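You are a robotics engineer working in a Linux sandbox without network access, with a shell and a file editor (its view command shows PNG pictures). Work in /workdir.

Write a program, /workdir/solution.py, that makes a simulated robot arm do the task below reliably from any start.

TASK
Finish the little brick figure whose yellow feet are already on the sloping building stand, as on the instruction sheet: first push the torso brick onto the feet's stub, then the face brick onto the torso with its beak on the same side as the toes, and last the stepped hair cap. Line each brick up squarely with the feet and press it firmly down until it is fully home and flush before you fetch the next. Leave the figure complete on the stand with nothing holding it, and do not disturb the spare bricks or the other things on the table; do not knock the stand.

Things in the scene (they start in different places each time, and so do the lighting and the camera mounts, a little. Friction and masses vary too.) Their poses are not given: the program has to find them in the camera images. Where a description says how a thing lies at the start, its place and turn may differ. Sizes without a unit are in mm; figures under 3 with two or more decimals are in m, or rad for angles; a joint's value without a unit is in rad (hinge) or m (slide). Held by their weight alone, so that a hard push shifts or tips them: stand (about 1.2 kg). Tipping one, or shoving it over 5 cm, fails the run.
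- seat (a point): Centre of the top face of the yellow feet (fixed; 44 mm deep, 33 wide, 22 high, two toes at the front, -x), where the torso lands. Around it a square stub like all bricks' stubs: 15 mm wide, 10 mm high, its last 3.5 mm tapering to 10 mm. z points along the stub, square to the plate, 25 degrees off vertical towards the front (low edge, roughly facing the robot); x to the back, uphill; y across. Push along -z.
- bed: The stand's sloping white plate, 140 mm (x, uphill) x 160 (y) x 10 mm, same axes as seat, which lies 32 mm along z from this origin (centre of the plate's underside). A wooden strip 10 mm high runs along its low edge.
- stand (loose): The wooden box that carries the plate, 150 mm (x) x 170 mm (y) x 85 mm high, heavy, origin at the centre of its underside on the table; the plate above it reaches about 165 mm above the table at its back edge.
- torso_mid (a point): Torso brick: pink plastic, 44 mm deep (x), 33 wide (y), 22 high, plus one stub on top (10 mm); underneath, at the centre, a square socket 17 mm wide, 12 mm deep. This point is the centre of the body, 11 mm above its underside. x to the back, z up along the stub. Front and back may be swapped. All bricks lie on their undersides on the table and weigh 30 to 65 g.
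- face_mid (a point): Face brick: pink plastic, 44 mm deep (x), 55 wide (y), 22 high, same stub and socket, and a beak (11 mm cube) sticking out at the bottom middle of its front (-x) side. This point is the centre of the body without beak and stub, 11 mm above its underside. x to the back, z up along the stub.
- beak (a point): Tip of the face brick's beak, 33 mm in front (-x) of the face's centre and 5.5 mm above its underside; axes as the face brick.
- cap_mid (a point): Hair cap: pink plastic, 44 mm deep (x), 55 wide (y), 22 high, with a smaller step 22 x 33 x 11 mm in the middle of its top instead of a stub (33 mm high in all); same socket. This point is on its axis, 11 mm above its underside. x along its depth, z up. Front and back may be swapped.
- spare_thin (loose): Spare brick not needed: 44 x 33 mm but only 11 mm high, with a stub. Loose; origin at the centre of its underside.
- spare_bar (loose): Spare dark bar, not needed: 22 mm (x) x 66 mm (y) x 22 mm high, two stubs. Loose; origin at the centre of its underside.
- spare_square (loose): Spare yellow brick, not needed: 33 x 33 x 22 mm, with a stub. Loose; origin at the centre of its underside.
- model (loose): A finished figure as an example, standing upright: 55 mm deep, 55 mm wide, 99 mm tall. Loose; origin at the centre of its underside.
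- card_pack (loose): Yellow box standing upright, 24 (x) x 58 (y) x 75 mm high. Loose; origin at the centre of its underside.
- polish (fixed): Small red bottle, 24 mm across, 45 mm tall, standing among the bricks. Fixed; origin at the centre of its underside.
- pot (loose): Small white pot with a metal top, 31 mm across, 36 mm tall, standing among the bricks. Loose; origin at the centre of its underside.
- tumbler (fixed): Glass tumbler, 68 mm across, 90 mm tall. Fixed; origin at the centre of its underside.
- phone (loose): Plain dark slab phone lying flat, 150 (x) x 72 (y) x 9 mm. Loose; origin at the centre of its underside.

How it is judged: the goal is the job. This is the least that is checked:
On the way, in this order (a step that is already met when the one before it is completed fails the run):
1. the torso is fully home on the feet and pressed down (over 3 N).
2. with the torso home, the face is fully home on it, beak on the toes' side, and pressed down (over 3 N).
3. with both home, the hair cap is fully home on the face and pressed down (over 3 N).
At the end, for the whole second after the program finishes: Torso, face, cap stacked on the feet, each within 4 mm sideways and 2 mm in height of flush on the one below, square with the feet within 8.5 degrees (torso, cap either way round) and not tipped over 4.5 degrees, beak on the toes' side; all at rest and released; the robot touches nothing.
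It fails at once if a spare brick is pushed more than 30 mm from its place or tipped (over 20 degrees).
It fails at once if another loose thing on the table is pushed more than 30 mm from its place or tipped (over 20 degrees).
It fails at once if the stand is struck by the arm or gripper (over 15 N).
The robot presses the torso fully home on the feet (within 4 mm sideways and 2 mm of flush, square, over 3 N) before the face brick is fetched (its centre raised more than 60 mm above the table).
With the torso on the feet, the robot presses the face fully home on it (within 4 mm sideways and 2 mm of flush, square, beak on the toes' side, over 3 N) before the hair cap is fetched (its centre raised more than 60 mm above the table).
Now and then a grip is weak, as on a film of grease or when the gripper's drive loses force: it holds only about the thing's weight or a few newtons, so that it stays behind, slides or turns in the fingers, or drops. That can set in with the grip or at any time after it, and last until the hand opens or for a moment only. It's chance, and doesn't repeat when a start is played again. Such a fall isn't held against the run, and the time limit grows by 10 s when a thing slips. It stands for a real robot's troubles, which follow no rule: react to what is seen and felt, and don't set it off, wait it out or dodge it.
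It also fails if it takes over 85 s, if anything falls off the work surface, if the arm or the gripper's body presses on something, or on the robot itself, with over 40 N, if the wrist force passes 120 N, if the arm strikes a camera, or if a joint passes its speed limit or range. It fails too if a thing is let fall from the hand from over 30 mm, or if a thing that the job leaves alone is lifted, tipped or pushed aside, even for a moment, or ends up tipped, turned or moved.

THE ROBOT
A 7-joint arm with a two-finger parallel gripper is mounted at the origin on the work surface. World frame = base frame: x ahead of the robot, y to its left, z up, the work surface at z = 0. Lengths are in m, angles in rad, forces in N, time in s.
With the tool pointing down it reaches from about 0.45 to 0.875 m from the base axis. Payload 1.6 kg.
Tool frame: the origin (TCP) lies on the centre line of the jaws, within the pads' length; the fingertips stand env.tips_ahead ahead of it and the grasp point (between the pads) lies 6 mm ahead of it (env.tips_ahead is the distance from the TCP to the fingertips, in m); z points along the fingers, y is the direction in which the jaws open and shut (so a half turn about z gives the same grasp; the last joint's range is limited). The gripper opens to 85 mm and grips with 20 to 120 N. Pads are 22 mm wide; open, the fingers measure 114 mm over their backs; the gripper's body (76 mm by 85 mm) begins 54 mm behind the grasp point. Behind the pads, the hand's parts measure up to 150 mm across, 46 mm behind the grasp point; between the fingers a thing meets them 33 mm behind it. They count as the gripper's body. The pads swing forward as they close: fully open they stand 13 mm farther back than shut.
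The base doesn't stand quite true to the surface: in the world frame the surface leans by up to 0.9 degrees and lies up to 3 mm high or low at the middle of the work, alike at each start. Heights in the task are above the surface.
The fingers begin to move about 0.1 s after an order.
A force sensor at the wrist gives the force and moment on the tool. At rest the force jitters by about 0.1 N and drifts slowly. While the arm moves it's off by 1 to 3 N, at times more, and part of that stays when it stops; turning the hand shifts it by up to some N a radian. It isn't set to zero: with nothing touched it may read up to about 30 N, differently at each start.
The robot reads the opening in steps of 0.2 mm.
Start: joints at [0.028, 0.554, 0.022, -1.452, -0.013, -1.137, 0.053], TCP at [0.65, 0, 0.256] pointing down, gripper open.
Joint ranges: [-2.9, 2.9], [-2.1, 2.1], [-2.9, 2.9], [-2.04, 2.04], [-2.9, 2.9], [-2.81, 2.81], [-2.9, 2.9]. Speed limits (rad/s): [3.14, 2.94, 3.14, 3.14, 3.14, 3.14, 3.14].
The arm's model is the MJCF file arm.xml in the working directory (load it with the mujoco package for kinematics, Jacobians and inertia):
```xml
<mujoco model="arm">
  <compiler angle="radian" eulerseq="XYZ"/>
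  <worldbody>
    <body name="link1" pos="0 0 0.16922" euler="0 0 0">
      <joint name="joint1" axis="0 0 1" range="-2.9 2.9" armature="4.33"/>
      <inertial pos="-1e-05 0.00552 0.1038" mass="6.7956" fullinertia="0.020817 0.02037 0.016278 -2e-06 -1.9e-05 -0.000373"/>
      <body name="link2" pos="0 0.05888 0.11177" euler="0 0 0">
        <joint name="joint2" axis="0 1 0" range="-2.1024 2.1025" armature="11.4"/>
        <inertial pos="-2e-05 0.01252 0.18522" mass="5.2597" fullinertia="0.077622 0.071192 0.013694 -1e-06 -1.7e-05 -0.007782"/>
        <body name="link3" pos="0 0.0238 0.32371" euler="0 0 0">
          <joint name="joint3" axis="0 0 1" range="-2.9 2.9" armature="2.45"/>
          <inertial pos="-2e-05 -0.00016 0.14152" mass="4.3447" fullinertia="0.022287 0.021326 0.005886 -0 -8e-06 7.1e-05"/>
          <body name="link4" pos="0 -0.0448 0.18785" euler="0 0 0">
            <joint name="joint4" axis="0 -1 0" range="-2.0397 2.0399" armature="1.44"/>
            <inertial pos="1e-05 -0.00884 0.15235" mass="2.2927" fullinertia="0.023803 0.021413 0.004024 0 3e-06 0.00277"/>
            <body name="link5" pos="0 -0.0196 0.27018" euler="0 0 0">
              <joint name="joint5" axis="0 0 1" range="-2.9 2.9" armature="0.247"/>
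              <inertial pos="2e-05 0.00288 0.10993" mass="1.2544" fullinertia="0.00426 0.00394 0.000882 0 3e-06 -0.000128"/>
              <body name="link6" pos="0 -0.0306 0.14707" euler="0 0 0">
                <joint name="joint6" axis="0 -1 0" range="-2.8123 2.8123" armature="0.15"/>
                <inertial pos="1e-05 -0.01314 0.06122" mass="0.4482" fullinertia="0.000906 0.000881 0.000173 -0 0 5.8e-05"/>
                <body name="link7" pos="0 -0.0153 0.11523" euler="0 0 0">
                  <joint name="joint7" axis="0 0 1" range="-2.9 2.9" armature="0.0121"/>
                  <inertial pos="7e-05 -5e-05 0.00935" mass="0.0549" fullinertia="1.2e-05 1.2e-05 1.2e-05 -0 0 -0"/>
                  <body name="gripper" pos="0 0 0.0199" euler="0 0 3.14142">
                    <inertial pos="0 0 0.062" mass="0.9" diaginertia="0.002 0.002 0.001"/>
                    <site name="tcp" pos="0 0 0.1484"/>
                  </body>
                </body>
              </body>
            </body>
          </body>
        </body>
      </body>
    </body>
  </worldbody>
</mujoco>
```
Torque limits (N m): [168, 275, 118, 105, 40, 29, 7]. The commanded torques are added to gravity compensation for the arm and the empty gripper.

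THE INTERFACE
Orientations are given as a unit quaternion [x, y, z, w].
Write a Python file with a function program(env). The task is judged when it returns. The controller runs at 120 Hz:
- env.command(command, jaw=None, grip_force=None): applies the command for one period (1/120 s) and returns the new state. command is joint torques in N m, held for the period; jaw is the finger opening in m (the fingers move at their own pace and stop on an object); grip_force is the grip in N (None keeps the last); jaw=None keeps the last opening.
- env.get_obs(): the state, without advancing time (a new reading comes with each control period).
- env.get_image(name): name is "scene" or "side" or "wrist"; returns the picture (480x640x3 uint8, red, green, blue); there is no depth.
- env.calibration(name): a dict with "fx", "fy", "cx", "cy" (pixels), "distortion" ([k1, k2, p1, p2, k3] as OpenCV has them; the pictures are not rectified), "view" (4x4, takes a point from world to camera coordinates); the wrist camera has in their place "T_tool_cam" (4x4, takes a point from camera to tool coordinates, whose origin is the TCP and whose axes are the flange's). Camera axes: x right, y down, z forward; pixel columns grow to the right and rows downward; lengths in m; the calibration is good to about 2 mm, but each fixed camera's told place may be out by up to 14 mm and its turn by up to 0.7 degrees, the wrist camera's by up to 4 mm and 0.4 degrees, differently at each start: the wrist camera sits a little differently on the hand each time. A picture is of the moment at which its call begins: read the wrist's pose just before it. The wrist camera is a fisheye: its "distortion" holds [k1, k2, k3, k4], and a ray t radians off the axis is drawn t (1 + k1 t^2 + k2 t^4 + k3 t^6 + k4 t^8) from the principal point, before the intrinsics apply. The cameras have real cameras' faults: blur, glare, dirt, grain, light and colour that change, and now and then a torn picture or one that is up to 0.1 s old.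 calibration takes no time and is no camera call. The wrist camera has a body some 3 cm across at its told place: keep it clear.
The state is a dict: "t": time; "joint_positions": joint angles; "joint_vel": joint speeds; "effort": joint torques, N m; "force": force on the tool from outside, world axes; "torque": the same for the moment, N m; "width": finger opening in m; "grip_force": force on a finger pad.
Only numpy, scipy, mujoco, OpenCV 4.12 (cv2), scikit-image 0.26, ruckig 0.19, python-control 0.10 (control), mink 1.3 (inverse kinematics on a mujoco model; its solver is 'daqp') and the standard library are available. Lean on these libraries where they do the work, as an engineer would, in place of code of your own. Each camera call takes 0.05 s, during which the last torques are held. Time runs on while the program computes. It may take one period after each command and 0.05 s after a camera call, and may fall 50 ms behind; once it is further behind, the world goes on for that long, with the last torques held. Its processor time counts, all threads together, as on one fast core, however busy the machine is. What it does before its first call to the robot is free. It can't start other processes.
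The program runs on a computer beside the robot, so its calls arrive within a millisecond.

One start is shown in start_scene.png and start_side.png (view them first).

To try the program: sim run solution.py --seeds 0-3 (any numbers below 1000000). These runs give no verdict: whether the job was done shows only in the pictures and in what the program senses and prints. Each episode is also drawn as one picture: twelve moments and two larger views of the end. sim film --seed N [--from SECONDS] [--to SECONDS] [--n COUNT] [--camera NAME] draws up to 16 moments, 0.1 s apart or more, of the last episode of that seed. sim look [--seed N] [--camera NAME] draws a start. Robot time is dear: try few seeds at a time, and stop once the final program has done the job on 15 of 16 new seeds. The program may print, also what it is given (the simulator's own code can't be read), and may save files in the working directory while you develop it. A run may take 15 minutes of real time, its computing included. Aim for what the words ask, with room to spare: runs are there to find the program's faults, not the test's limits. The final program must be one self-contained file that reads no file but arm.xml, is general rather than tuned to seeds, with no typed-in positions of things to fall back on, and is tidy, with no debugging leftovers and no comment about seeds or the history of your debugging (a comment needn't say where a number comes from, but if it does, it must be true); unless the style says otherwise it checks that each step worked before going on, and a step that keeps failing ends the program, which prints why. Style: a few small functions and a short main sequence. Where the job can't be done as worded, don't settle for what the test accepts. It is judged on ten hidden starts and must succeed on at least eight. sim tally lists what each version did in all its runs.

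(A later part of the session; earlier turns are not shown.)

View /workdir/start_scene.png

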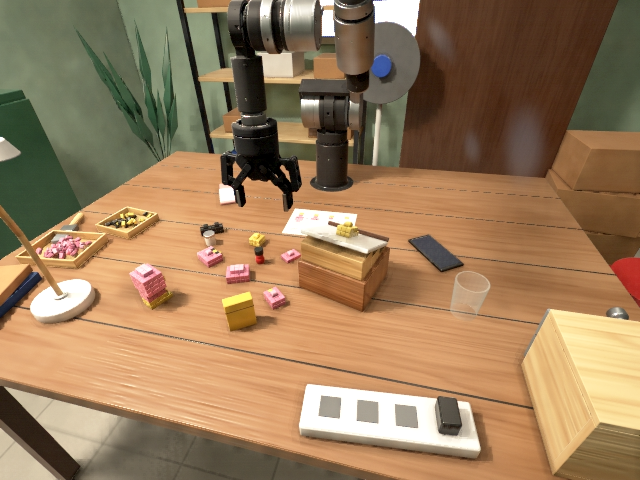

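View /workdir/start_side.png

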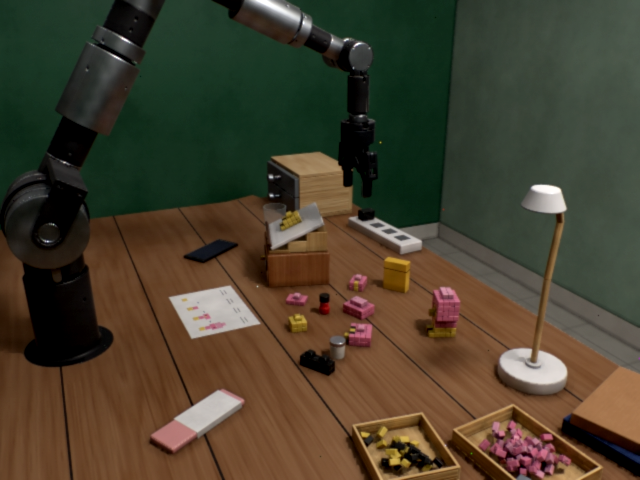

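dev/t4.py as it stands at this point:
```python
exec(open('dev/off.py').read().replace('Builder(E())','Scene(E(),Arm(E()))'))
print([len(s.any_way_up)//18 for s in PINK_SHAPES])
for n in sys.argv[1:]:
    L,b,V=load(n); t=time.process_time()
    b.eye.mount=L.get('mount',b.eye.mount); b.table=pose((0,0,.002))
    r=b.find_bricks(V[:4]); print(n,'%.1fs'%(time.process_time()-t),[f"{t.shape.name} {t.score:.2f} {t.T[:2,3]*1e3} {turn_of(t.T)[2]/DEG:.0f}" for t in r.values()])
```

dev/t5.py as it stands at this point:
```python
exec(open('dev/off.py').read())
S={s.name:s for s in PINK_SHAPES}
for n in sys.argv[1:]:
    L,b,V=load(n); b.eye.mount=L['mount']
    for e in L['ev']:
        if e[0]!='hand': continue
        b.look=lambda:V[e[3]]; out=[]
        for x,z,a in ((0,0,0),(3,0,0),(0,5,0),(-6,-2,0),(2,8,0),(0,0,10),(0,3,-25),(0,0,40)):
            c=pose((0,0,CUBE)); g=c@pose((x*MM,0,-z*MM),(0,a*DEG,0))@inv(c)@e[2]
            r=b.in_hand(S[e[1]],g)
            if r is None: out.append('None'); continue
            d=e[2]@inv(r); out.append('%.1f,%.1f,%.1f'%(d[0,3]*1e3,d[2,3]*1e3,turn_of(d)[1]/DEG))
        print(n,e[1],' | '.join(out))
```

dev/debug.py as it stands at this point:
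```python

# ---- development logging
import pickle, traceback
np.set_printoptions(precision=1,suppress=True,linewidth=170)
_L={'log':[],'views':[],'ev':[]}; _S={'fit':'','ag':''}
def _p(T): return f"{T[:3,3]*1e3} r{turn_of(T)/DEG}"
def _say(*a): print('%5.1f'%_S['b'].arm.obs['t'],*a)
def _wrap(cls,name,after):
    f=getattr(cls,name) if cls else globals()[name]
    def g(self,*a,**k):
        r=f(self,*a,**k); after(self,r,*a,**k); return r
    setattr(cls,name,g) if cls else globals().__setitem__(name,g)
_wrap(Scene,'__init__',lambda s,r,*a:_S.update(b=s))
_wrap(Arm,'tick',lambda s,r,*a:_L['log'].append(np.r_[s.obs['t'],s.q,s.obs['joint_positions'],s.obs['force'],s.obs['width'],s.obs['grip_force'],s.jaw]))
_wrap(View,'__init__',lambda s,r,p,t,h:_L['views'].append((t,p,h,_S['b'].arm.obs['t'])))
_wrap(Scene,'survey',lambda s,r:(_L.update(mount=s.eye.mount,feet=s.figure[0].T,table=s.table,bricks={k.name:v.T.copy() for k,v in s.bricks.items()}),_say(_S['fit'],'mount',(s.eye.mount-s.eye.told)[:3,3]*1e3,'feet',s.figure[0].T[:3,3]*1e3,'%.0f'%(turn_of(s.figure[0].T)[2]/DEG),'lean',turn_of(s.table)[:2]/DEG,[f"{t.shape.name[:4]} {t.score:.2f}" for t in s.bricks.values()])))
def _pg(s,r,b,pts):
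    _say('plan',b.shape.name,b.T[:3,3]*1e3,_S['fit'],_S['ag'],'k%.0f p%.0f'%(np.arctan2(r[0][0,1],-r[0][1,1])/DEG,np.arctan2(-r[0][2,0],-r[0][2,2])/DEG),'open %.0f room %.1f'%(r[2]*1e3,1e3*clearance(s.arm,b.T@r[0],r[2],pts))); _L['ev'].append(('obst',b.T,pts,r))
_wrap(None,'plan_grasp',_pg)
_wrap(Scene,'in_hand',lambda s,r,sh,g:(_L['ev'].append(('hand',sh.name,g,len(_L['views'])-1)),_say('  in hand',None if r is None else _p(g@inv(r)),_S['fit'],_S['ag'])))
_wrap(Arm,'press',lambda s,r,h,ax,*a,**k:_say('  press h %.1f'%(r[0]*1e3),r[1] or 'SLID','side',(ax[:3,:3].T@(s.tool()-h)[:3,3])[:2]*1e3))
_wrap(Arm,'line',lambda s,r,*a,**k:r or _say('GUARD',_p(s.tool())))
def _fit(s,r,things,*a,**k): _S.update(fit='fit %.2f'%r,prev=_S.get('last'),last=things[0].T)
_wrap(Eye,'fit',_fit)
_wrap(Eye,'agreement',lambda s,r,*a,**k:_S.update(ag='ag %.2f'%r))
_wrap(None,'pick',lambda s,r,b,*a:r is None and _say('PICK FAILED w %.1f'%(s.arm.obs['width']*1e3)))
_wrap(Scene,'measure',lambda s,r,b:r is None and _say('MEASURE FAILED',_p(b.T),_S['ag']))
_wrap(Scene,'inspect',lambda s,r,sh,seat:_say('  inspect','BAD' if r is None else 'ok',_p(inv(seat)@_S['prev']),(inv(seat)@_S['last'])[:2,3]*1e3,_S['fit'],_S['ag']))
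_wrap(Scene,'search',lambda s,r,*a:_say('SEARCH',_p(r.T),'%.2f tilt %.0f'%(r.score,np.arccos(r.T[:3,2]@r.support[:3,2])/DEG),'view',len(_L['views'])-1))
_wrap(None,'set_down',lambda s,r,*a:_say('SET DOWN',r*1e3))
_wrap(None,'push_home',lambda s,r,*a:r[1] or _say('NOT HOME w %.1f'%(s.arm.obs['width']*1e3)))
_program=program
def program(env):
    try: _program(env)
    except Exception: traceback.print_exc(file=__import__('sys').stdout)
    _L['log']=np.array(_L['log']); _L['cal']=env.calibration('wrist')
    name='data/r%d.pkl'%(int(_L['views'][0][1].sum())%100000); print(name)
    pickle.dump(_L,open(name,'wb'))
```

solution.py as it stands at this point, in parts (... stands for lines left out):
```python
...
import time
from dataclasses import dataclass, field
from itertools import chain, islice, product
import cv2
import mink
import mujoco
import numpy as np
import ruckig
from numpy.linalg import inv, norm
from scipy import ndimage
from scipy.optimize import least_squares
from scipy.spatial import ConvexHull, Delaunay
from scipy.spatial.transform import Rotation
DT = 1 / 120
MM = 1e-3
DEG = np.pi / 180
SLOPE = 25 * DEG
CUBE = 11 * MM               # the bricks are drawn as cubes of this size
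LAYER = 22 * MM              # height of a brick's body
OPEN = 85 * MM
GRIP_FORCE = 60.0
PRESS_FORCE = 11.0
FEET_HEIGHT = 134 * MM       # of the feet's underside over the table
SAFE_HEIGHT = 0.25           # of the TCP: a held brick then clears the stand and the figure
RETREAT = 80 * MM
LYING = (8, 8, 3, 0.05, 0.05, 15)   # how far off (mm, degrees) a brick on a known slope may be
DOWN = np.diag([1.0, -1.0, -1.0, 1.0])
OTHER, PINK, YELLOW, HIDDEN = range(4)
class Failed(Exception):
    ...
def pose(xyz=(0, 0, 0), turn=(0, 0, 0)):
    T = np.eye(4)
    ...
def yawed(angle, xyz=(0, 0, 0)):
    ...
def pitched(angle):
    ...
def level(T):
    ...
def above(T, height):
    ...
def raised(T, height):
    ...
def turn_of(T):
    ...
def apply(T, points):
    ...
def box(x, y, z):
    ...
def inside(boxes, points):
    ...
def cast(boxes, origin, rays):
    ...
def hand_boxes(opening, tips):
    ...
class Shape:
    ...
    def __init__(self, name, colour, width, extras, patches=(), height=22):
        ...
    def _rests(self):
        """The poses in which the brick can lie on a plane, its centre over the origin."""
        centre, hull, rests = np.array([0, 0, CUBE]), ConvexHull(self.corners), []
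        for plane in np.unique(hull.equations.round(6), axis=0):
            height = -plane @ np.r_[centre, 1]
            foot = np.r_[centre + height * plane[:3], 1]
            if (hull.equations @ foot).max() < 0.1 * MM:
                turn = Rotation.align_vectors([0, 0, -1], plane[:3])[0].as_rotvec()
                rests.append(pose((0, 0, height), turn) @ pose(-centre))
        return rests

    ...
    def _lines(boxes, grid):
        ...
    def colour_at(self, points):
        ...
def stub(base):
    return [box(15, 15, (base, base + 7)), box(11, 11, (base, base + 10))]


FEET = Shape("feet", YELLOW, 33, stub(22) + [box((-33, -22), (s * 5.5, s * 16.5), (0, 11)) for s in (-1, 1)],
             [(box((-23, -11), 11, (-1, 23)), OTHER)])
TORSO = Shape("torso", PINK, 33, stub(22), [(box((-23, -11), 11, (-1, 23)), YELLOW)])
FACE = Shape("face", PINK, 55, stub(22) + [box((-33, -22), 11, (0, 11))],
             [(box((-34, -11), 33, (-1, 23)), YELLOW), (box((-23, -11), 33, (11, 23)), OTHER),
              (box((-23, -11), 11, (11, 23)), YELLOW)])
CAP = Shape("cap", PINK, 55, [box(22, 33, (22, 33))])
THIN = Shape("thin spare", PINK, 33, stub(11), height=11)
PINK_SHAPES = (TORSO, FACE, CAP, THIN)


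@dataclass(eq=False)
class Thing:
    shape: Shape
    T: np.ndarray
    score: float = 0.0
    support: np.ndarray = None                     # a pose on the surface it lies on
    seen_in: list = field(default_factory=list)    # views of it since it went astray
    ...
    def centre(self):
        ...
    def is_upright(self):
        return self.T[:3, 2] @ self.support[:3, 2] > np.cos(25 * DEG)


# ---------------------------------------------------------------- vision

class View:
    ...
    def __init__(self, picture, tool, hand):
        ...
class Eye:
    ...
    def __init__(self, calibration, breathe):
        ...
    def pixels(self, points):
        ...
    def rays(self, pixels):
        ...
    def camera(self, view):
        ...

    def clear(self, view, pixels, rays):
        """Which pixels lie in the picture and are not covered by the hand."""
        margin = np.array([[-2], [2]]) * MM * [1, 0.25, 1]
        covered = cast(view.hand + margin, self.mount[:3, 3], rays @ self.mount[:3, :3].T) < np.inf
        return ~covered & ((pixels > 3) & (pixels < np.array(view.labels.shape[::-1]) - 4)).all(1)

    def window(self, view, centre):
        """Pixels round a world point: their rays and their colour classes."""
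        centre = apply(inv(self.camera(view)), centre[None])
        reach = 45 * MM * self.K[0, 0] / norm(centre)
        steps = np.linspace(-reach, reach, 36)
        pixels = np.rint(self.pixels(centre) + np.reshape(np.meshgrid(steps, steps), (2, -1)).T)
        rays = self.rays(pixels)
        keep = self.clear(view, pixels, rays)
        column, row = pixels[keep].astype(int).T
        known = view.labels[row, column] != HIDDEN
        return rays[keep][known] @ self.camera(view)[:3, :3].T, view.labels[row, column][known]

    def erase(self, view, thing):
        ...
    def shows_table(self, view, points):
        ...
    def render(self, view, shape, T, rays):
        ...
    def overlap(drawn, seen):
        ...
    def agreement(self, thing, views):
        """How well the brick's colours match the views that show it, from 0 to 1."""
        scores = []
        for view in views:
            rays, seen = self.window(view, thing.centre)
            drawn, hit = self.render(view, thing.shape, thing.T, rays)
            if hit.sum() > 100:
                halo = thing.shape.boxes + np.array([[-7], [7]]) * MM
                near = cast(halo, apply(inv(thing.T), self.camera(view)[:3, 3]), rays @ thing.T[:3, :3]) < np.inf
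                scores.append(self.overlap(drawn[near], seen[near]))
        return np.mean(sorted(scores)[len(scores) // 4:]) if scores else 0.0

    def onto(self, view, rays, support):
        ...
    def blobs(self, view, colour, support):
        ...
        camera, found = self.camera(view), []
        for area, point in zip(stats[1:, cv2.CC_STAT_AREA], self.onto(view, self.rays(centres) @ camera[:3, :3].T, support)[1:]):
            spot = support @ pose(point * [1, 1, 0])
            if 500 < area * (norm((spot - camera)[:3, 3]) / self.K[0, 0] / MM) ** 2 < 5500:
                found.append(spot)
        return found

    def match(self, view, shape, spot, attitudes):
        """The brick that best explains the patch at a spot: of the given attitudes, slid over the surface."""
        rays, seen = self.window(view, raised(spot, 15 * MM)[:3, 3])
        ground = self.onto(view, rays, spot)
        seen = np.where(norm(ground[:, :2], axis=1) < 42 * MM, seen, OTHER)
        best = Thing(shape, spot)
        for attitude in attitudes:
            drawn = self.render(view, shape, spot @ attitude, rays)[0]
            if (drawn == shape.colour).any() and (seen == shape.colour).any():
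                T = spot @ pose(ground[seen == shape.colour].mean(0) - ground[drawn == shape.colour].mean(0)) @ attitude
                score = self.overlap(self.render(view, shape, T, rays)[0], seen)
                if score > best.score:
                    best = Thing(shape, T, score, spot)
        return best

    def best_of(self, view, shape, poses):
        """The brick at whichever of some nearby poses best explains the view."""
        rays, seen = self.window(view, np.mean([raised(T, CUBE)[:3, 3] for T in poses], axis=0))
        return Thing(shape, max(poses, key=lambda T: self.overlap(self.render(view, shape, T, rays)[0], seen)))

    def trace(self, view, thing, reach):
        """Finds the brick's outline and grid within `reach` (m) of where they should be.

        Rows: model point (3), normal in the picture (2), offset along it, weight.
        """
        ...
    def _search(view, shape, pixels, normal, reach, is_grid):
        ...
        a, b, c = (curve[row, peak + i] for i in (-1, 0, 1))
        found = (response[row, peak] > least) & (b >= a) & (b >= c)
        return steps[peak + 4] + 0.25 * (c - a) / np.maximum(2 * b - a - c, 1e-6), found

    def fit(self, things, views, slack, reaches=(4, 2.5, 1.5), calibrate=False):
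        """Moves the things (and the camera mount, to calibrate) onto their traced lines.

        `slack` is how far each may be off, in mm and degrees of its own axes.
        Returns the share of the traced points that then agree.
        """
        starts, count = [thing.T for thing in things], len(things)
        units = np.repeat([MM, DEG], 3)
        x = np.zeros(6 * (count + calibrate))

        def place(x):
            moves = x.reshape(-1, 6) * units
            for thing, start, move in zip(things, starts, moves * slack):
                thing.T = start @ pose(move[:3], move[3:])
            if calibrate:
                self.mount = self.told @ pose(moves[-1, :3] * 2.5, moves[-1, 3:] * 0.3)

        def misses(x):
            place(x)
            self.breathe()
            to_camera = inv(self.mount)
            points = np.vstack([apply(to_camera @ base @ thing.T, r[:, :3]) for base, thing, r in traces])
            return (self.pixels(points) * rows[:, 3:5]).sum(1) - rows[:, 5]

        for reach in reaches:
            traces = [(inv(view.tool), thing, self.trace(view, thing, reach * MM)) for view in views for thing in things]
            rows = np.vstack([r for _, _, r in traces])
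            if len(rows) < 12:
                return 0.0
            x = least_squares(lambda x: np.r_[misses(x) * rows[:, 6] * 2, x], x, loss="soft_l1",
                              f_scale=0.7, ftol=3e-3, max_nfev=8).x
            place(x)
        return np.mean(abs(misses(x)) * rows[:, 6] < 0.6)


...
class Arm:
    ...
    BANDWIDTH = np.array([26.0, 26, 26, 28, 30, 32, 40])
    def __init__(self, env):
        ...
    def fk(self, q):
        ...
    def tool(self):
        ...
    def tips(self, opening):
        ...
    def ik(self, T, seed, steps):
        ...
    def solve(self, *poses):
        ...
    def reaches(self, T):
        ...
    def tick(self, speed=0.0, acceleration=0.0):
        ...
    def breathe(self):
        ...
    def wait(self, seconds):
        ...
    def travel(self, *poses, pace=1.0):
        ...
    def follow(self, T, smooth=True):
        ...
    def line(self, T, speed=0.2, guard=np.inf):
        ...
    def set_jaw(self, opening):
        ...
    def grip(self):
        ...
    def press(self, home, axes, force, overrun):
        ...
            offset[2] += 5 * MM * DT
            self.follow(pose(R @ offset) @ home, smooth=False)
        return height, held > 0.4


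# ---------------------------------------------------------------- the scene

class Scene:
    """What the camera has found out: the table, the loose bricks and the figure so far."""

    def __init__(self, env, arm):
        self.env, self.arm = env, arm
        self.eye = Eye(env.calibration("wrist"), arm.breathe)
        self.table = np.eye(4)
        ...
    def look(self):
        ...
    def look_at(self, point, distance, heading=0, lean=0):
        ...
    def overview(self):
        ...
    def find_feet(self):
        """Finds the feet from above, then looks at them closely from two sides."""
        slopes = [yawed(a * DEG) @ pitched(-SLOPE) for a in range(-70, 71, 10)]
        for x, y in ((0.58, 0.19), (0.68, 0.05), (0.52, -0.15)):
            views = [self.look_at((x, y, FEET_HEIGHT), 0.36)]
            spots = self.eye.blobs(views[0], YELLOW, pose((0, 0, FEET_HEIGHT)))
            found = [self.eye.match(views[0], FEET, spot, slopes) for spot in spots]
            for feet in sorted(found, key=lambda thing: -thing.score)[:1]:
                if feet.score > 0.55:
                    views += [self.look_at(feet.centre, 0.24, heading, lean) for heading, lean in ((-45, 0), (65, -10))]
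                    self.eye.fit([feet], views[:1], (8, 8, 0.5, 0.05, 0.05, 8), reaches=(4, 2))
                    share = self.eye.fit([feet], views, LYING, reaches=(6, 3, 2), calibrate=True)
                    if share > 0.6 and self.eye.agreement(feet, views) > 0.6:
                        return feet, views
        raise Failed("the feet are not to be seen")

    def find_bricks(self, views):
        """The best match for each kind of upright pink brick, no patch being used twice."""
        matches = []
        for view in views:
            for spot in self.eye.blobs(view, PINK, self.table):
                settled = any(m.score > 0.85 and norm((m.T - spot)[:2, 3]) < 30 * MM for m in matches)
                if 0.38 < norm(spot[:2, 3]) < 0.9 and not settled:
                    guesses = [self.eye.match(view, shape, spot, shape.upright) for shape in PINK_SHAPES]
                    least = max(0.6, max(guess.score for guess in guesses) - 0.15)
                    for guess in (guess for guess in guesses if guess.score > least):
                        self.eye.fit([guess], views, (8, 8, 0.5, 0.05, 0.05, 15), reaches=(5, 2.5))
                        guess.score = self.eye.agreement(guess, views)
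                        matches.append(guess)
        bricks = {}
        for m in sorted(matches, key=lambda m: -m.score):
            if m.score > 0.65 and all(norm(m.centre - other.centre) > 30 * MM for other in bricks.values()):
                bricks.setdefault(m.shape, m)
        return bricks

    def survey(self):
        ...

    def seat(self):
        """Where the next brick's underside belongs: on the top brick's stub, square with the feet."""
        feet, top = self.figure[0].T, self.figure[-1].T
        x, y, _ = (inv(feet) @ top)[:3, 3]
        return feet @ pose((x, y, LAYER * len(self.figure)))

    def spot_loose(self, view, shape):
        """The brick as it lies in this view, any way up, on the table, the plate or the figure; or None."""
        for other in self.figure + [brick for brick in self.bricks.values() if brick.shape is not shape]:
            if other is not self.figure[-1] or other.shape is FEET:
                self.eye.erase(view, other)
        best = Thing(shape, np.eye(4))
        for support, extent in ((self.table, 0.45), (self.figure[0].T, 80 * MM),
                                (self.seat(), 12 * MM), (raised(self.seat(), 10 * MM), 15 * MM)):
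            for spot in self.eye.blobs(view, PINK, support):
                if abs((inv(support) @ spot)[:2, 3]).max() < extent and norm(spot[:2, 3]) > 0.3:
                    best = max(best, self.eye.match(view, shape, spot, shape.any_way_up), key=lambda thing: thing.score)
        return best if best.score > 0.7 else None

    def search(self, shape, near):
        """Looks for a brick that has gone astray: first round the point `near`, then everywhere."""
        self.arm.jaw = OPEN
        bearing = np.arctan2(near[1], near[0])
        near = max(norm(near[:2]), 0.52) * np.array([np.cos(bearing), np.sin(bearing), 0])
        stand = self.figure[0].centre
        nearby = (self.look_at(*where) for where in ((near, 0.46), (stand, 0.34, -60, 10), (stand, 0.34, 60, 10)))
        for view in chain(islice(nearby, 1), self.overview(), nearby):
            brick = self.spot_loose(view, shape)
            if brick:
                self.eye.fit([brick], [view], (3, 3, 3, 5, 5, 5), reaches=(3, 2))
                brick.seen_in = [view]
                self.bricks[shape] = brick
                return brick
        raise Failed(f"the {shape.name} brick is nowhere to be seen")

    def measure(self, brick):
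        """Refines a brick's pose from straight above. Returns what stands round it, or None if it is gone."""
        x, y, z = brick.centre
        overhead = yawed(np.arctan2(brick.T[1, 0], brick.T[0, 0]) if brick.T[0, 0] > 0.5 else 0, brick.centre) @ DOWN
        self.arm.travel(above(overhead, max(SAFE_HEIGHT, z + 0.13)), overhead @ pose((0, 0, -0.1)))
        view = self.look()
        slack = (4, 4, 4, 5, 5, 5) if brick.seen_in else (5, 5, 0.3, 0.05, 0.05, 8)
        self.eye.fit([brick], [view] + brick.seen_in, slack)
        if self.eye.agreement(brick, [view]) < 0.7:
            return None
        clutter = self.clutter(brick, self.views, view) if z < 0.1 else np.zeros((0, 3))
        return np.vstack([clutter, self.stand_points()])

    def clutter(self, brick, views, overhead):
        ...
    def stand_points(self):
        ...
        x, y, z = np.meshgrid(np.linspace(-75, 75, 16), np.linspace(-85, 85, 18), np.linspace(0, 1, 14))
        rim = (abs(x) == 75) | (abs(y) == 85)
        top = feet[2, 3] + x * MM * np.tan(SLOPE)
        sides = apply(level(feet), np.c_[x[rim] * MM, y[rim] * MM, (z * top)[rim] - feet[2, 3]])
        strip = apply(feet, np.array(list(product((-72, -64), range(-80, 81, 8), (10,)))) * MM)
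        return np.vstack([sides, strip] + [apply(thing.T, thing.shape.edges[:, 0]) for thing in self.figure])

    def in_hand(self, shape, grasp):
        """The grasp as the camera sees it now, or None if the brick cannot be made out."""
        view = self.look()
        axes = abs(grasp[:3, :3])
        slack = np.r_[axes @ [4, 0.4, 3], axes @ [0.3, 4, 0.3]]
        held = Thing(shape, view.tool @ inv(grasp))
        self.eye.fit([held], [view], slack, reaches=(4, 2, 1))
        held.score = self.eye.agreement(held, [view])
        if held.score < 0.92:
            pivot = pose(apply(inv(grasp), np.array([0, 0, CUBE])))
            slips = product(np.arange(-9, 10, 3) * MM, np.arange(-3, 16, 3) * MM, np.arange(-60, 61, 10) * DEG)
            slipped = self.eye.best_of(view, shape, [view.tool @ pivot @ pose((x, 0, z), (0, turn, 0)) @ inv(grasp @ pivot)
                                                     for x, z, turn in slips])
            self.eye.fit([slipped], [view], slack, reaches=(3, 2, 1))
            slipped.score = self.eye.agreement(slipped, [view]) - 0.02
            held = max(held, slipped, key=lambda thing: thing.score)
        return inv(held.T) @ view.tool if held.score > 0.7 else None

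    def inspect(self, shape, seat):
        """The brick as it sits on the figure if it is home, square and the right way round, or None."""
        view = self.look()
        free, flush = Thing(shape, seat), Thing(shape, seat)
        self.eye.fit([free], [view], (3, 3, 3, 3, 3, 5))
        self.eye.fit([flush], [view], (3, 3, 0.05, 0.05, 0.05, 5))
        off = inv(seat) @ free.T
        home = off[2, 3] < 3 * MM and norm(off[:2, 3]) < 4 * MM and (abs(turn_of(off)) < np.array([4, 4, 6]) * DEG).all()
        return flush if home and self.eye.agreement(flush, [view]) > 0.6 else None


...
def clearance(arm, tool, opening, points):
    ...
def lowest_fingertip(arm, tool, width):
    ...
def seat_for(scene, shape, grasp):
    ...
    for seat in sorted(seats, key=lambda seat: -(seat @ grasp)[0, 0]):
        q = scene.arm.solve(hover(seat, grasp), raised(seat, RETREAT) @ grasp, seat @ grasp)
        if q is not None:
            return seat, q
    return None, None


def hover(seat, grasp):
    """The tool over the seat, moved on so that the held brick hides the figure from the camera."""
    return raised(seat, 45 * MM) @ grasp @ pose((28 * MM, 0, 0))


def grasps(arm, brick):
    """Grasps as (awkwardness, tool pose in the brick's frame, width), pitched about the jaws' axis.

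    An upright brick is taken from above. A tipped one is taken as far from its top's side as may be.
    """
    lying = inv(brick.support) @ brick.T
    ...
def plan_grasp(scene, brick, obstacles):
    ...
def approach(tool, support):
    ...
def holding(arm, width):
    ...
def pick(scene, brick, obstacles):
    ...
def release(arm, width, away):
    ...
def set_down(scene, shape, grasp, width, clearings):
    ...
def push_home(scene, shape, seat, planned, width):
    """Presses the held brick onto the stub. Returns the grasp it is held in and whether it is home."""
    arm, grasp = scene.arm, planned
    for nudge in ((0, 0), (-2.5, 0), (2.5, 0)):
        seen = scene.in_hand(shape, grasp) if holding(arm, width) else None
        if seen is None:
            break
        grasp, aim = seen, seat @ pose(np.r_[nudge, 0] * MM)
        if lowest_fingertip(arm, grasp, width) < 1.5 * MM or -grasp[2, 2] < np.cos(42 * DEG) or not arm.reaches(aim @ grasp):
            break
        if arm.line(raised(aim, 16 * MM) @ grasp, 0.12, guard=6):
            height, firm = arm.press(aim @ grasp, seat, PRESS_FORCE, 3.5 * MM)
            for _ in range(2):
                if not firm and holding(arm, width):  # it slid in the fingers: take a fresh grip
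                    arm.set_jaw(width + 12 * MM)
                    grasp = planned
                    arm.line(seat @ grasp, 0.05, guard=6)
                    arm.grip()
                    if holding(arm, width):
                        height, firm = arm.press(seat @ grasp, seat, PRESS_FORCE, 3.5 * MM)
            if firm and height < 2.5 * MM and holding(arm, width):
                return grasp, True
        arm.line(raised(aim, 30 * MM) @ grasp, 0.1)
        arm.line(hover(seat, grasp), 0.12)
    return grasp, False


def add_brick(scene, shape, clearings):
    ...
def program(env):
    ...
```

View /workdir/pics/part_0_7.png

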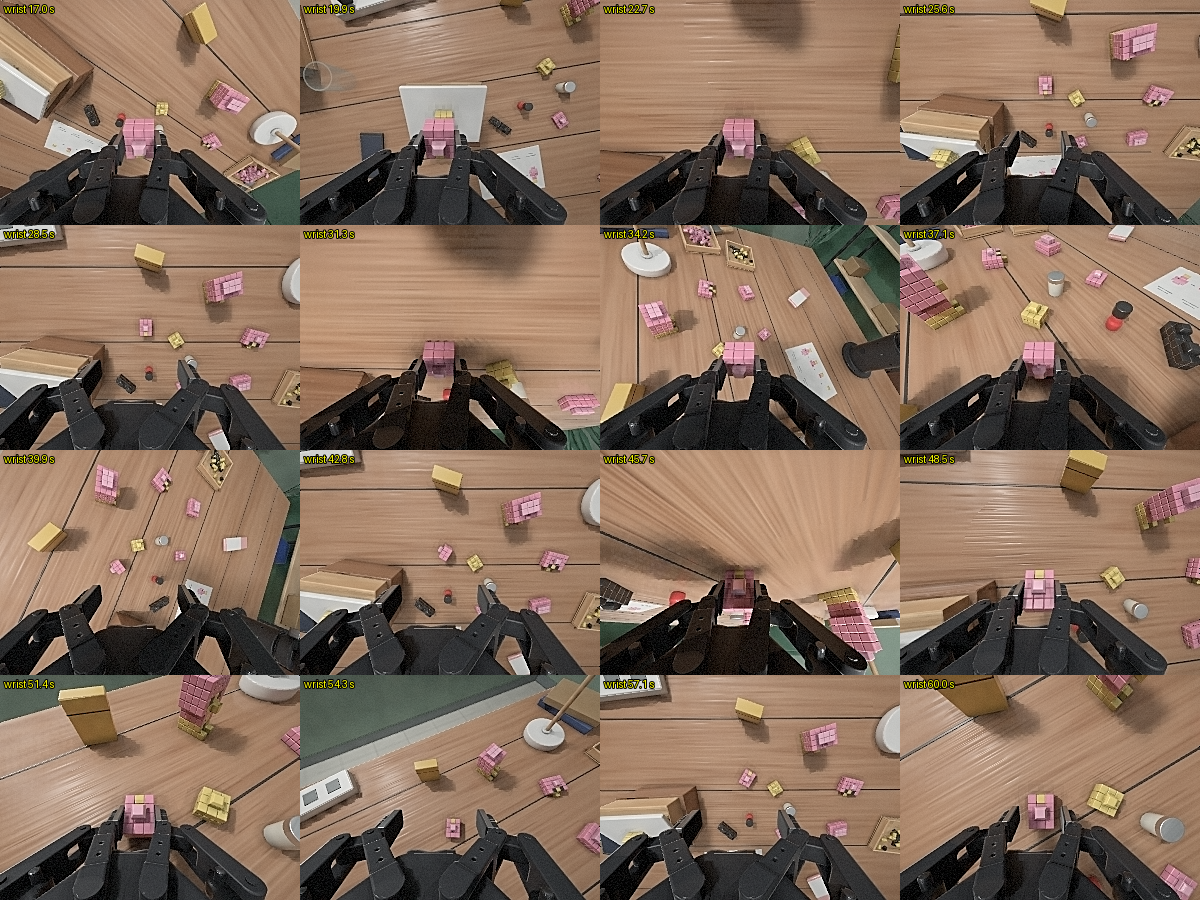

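```bash
cd /workdir; python - <<'E'
exec(open('/workdir/dev/ed.py').read())
# fit moves in the support's axes
sub('vision','''        `slack` is how far each may be off, in mm and degrees of its own axes.''','''        `slack` is how far each may be off, in mm and degrees along the axes of its support.''')
sub('vision','''        starts, count = [thing.T for thing in things], len(things)
''','''        pivots = [pose(thing.centre, turn_of(thing.support)) for thing in things]
        starts = [inv(pivot) @ thing.T for pivot, thing in zip(pivots, things)]
''')
sub('vision','(count + calibrate)','(len(things) + calibrate)')
sub('vision','''            for thing, start, move in zip(things, starts, moves * slack):
                thing.T = start @ pose(move[:3], move[3:])''','''            for thing, pivot, start, move in zip(things, pivots, starts, moves * slack):
                thing.T = pivot @ pose(move[:3], move[3:]) @ start''')
sub('head','''    score: float = 0.0
    support: np.ndarray = None                     # a pose on the surface it lies on
''','''    support: np.ndarray                            # a pose on the surface it lies on
    score: float = 0.0
''')
sub('head','''            if (hull.equations @ foot).max() < 0.1 * MM:''','''            base = self.corners[abs(self.corners @ plane[:3] + plane[3]) < 0.1 * MM]
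            if (hull.equations @ foot).max() < 0.1 * MM and np.ptp(base, axis=0).max() > 15 * MM:''')
sub('head','its centre over the origin.','its centre over the origin; not on its stub alone.')
method('vision','match','''    def match(self, view, shape, spot, attitudes):
        """The brick in each attitude, slid over the surface onto the patch at a spot; best first."""
        rays, seen = self.window(view, raised(spot, 15 * MM)[:3, 3])
        ground = self.onto(view, rays, spot)
        seen = np.where(norm(ground[:, :2], axis=1) < 42 * MM, seen, OTHER)
        things = [Thing(shape, spot @ attitude, spot) for attitude in attitudes]
        for thing in things:
            drawn = self.render(view, shape, thing.T, rays)[0]
            if (drawn == shape.colour).any() and (seen == shape.colour).any():
                shift = ground[seen == shape.colour].mean(0) - ground[drawn == shape.colour].mean(0)
                thing.T = pose(spot[:3, :3] @ shift) @ thing.T
                thing.score = self.overlap(self.render(view, shape, thing.T, rays)[0], seen)
        return ranked(things)
''')
method('vision','best_of','''    def best_of(self, view, shape, poses):
        """Whichever of some nearby poses of a brick best explains the view."""
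        rays, seen = self.window(view, np.mean([raised(T, CUBE)[:3, 3] for T in poses], axis=0))
        return max(poses, key=lambda T: self.overlap(self.render(view, shape, T, rays)[0], seen))
''')
sub('head','''> np.cos(25 * DEG)
''','''> np.cos(25 * DEG)


def ranked(things):
    return sorted(things, key=lambda thing: -thing.score)
''')
sub('vision','''    def window(self, view, centre):''','''    def window(self, view, centre, samples=36):''')
sub('vision','reach, reach, 36)','reach, reach, samples)')
sub('vision','self.window(view, thing.centre)','self.window(view, thing.centre, 54)')
sub('vision','hit.sum() > 100','hit.sum() > 220')
sub('task','FEET, spot, slopes) for','FEET, spot, slopes)[0] for')
sub('task','sorted(found, key=lambda thing: -thing.score)[:1]','ranked(found)[:1]')
sub('task','shape.upright) for','shape.upright)[0] for')
sub('task','sorted(matches, key=lambda m: -m.score)','ranked(matches)')
method('task','spot_loose','''    def strays(self, view, shape):
        """Ways in which the brick may lie in this view, on the table, the plate or the figure; best first."""
        known = [brick for brick in self.bricks.values() if brick.shape is not shape] + self.figure
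        for other in known[:-1] if len(self.figure) > 1 else known[:-1]:
            self.eye.erase(view, other)
        found = []
        for support, extent in ((self.table, 0.45), (self.figure[0].T, 80 * MM),
                                (self.seat(), 12 * MM), (raised(self.seat(), 10 * MM), 15 * MM)):
            for spot in self.eye.blobs(view, PINK, support):
                if abs((inv(support) @ spot)[:2, 3]).max() < extent and norm(spot[:2, 3]) > 0.3:
                    found += self.eye.match(view, shape, spot, shape.any_way_up)
        return [thing for thing in ranked(found) if thing.score > 0.6]

    def identify(self, guesses, view):
        """Looks at the best guess from two more sides and settles how the brick lies; None if it is not there."""
        point = guesses[0].centre
        views = [view] + [self.look_at(within_view(point), 0.39, heading, 15) for heading in (-70, 70)]
        guesses = guesses[:50]
        for guess in guesses:
            guess.score = self.eye.agreement(guess, views)
        guesses = ranked(guesses)[:6]
        for guess in guesses:
            self.eye.fit([guess], views, (4, 4, 0.5, 0.5, 0.5, 10), reaches=(4, 2))
            guess.score, guess.seen_in = self.eye.agreement(guess, views) + 0.015 * guess.is_upright, views
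        best = ranked(guesses)[0]
        return best if best.score > 0.7 else None
''')
sub('task','known[:-1] if len(self.figure) > 1 else known[:-1]','known[:-1]')
method('task','search','''    def search(self, shape, near):
        """Looks for a brick that has gone astray: first round the point `near`, then everywhere."""
        self.arm.jaw = OPEN
        stand = self.figure[0].centre
        places = ((within_view(near * [1, 1, 0]), 0.46), (stand, 0.34, -60, 10), (stand, 0.34, 60, 10))
        nearby = (self.look_at(*place) for place in places)
        for view in chain(islice(nearby, 1), self.overview(), nearby):
            guesses = self.strays(view, shape)
            brick = guesses and guesses[0].score > 0.75 and self.identify(guesses, view)
            if brick:
                self.bricks[shape] = brick
                return brick
        raise Failed(f"the {shape.name} brick is nowhere to be seen")
''')
sub('task','''class Scene:''','''def within_view(point):
    """The nearest point that the camera can be aimed at from any side."""
    radius = norm(point[:2])
    return np.r_[point[:2] * np.clip(radius, 0.48, 0.72) / radius, point[2]]


class Scene:''')
sub('task','(4, 4, 4, 5, 5, 5) if brick.seen_in','(3, 3, 1, 2, 2, 5) if brick.seen_in')
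method('task','in_hand','''    def in_hand(self, shape, grasp):
        """The grasp, corrected if the brick has moved in the fingers; None if it cannot be made out."""
        view = self.look()
        expected = view.tool @ inv(grasp)
        slack = (4, 0.4, 3, 0.3, 4, 0.3)
        held = Thing(shape, expected, view.tool)
        self.eye.fit([held], [view], slack, reaches=(4, 2, 1))
        held.score = self.eye.agreement(held, [view])
        if held.score < 0.9:
            pivot = pose(apply(inv(grasp), np.array([0, 0, CUBE])))
            slips = product(np.arange(-9, 10, 3) * MM, np.arange(-3, 16, 3) * MM, np.arange(-60, 61, 10) * DEG)
            poses = [view.tool @ pivot @ pose((x, 0, z), (0, turn, 0)) @ inv(grasp @ pivot) for x, z, turn in slips]
            slipped = Thing(shape, self.eye.best_of(view, shape, poses), view.tool)
            self.eye.fit([slipped], [view], slack, reaches=(3, 2, 1))
            slipped.score = self.eye.agreement(slipped, [view]) - 0.03
            held = ranked([held, slipped])[0]
        if held.score < 0.7:
            return None
        moved = inv(expected) @ held.T
        unmoved = norm(moved[:2, 3]) < 2 * MM and abs(moved[2, 3]) < 3 * MM and norm(turn_of(moved)) < 4 * DEG
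        return grasp if unmoved else inv(held.T) @ view.tool
''')
sub('task','Thing(shape, seat), Thing(shape, seat)','Thing(shape, seat, seat), Thing(shape, seat, seat)')
func('task','hover','''def hover(seat, grasp):
    """The tool over the seat, moved towards the camera's side so that the held brick hides the figure."""
    towards_camera = grasp[:3, :3] @ [0.53, 0, -1]
    sideways = towards_camera[:2] / max(towards_camera[2], 0.8) * 70 * MM
    return seat @ pose((*sideways, 40 * MM)) @ grasp
''')
sub('task','< 1.5 * MM or','< 0 or')
sub('task','height < 2.5 * MM','height < 3.5 * MM')
sub('debug',"None if r is None else _p(g@inv(r)),","None if r is None else 'same' if r is g else 'MOVED '+_p(g@inv(r)),_p(g@inv(_L['views'][-1][0])@_S['last']),")
sub('debug','''_program=program''','''def _save():
    d=dict(_L,log=np.array(_L['log']),cal=_S['b'].env.calibration('wrist'))
    name='data/r%d.pkl'%(int(_L['views'][0][1].sum())%100000); print(name); pickle.dump(d,open(name,'wb'))
_wrap(Arm,'tick',lambda s,r,*a:s.obs['t']>83.5 and not _S.get('saved') and (_S.update(saved=1),_save()))
class _Dropper:
    """Opens the jaws for a moment some time after the n-th grip."""
    def __init__(s,env,n,delay): s.e,s.n,s.delay,s.at,s.prev=env,n,delay,None,1
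    def __getattr__(s,k): return getattr(s.e,k)
    def command(s,c,jaw,grip_force):
        o=s.e.get_obs()
        if jaw==0 and s.prev>0:
            s.n-=1
            if s.n==0: s.at=o['t']+s.delay
        s.prev=jaw
        if s.at and s.at<o['t']<s.at+.3:
            if not hasattr(s,'w'): s.w=o['width']+.006; _say('INJECT DROP',_S['b'].arm.tool()[:3,3]*1e3)
            jaw=s.w
        return s.e.command(c,jaw=jaw,grip_force=grip_force)
_program=program''')
sub('debug','''    try: _program(env)''','''    if DROP:
        r=np.random.default_rng(int(abs(env.get_obs()['force'][0])*1e4)); env=_Dropper(env,r.integers(1,4),r.uniform(*DROP))
    try: _program(env)''')
s=open('/workdir/dev/debug.py').read(); s=s[:s.index("    _L['log']=np.array")]+"    _save()\n"; open('/workdir/dev/debug.py','w').write(s)
E
cat > dev/build.sh <<'E'
cd /workdir; cat dev/head.py dev/vision.py dev/arm.py dev/task.py > solution.py; cat solution.py dev/debug.py > dbg.py; cp dbg.py drop.py; echo "DROP=None" >> dbg.py; echo "DROP=${1:-(1.0,3.6)}" >> drop.py
E
sh dev/build.sh; python dev/t4.py 78437 73858 95874;  python dev/t5.py 64762 54906; sim run drop.py --seeds 7,10,11
```

```text
[9, 10, 10, 9]
78437 1.2s ['cap 0.95 [618.9  20.1] 156', 'thin spare 0.94 [ 598.5 -179.9] 13', 'face 0.87 [ 465.  -177.2] -2', 'torso 0.82 [ 394.4 -270.7] -48']
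73858 1.4s ['cap 0.94 [ 467.6 -356.7] 13', 'thin spare 0.92 [ 445.1 -180.7] 27', 'torso 0.87 [643.5 -59.5] 38', 'face 0.85 [ 615.  -366.5] -14']
95874 1.4s ['thin spare 0.95 [ 576.4 -305.5] 15', 'cap 0.93 [ 557.6 -226.3] 16', 'torso 0.90 [ 520.  -117.4] -61', 'face 0.79 [ 425.8 -302.6] -9']
64762 torso 0.0,0.0,0.0 | -0.4,-0.6,0.7 | -0.3,-0.4,0.5 | -0.8,-1.0,0.6 | -0.6,-0.7,1.0 | -0.3,-0.5,-0.0 | -4.3,6.2,32.2 | -0.4,-0.5,0.7
64762 face 0.0,0.0,0.0 | -0.2,-0.5,1.2 | -0.2,-0.5,1.4 | -0.1,-0.5,1.1 | -0.2,-0.5,1.0 | -0.2,-0.5,1.1 | -0.2,-0.6,1.1 | -0.2,-0.6,1.2
64762 cap 0.0,0.0,0.0 | 0.3,-0.1,0.5 | 0.3,-0.1,0.6 | 2.8,0.6,4.4 | 0.3,-0.0,0.6 | 0.6,-0.2,-0.1 | 0.3,-0.2,0.6 | 0.3,-0.2,0.6
54906 torso 0.0,0.0,0.0 | -0.3,-0.9,0.6 | -0.3,-0.8,0.7 | -0.3,-0.8,0.7 | -0.3,-0.9,0.7 | -0.3,-0.9,0.6 | -3.4,3.7,25.0 | -0.3,-0.9,0.6
54906 face 0.0,0.0,0.0 | -0.3,-1.0,0.4 | -0.3,-1.1,0.2 | -0.3,-1.1,0.4 | -0.4,-1.1,0.4 | -0.3,-1.0,0.3 | -0.3,-1.1,0.2 | -0.3,-1.1,0.2
54906 cap 0.0,0.0,0.0 | -0.1,-0.2,1.0 | -0.1,-0.2,1.0 | -0.1,-0.2,1.0 | -0.1,-0.2,1.1 | -0.1,-0.2,1.0 | -4.5,4.7,31.8 | 8.0,4.0,-30.1
seed 7: ran (61.37 s, 0.05 s of it while the program computed)
  peaks (forces smoothed over 0.04 s; joint_speed as a share of its limit): {'wrist_N': 12.42, 'joint_speed': 0.61}
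  printed:
     12.0 fit 0.95 mount [0.3 0.7 1.6] feet [527.2 159.3 134.1] -9 lean [ 0.3 -0.5] ['cap 0.87', 'thin 0.85', 'tors 0.82', 'face 0.71']
     13.8 plan torso [645.2 -59.3   3.2] fit 1.00 ag 0.91 k0 p15 open 49 room 49.9
     18.6 INJECT DROP [554.1 124.8 238.6]
     18.9 NOT HOME w 37.5
     25.5 SEARCH [572.  165.1 155.6] r[  3.7 -24.2 -29.8] 0.80 tilt 2 view 9
     27.3 plan torso [571.8 164.9 155.7] fit 0.94 ag 0.77 k0 p15 open 49 room 9.5
     31.7   in hand same [-1.6  0.5 -1.8] r[0.1 0.8 0.1] fit 0.75 ag 0.96
     34.4   press h 1.4 True side [ 0.1 -0.2]
     35.8   inspect ok [-1.1 -0.6 -0. ] r[-1.4  1.5  0.5] [-0.5 -0.1] fit 0.92 ag 0.84
     37.9 plan face [ 616.1 -367.4    2.4] fit 1.00 ag 0.87 k0 p15 open 71 room 67.1
     44.1   in hand same [-0.9  0.5 -0.8] r[0.  1.3 0.1] fit 0.56 ag 0.93
     46.5   press h 1.0 True side [0.1 0. ]
     48.0   inspect ok [-1.7  0.   0.2] r[-0.6  1.9  0.5] [-1.   0.3] fit 0.83 ag 0.85
     50.2 plan cap [ 466.1 -357.8    1.5] fit 0.99 ag 0.92 k0 p15 open 71 room 1000.0
     56.2   in hand same [-1.6  0.4 -1.1] r[-0.2  1.9  0.1] fit 0.79 ag 0.94
     58.7   press h 1.7 True side [ 0.1 -0.1]
     60.1   inspect ok [-1.  -0.3  1.2] r[-0.9  1.5  0.4] [-1.1  0.2] fit 0.79 ag 0.81
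    The figure is complete.
    data/r55390.pkl
seed 10: ran (50.07 s, 0.2 s of it while the program computed)
  peaks (forces smoothed over 0.04 s; joint_speed as a share of its limit): {'wrist_N': 11.46, 'joint_speed': 0.61}
  printed:
     10.9 fit 0.97 mount [ 3.3  0.9 -0.4] feet [583.2 217.3 132.6] -12 lean [-0.5  0.1] ['thin 0.92', 'cap 0.92', 'tors 0.89', 'face 0.84']
     12.8 plan torso [ 496.2 -134.2    1.5] fit 1.00 ag 0.88 k-90 p-0 open 60 room 14.2
     17.8 INJECT DROP [540.9 -42.4 233.5]
     19.1 NOT HOME w 0.0
    Stopped: the torso brick is nowhere to be seen.
    data/r17726.pkl
seed 11: stopped at 85.00 s: out of time (85.0 s, 0.05 s of it while the program computed)
  peaks (forces smoothed over 0.04 s; joint_speed as a share of its limit): {'wrist_N': 12.1, 'joint_speed': 0.61}
  printed:
     11.3 fit 0.94 mount [ 3.7 -1.6  0.1] feet [532.7 258.  133.8] -16 lean [-0.4 -1.6] ['thin 0.92', 'cap 0.92', 'tors 0.87', 'face 0.84']
     13.0 plan torso [ 520.5 -117.6    1.7] fit 0.92 ag 0.91 k0 p15 open 49 room 9.8
     19.2   in hand MOVED [-2.6  0.3 -2.3] r[-0.   1.6 -0. ] [-2.6  0.3 -2.3] r[-0.   1.6 -0. ] fit 0.86 ag 0.97
     22.1   press h -0.6 True side [ 0.  -0.1]
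     23.5   inspect ok [-0.7  0.  -0.2] r[ 0.8  2.  -0. ] [ 0.1 -0.3] fit 1.00 ag 0.81
     25.9 plan face [ 426.5 -302.7    0.6] fit 0.97 ag 0.88 k0 p15 open 71 room 18.9
     32.1   in hand same [-1.8  0.2 -1.6] r[0.3 2.8 0. ] fit 0.69 ag 0.94
     34.6   press h 1.5 True side [ 0. -0.]
     36.0   inspect ok [-1.4  0.1  0.2] r[0.2 2.6 0.1] [-0.5 -0. ] fit 0.87 ag 0.83
     38.3 plan cap [ 558.3 -226.3    2.2] fit 1.00 ag 0.92 k-90 p15 open 53 room 6.8
     44.1 INJECT DROP [560.2 194.6 243.4]
     44.9 NOT HOME w 0.0
     69.3 SEARCH [544.5 263.6 163.2] r[ 85.  -18.3 139. ] 0.80 tilt 90 view 24
     71.0 plan cap [544.7 263.2 164.4] fit 0.78 ag 0.79 k180 p-45 open 71 room 10.6
     79.8   press h 0.0 True side [ 0.3 -0.2]
     81.4 SET DOWN [ 416.7 -307.7   23.4]
    data/r29772.pkl
seed 7 drawn, picture: /workdir/pics/film_18_7.png
seed 10 drawn, picture: /workdir/pics/film_18_10.png
seed 11 drawn, picture: /workdir/pics/film_18_11.png
3 run
```

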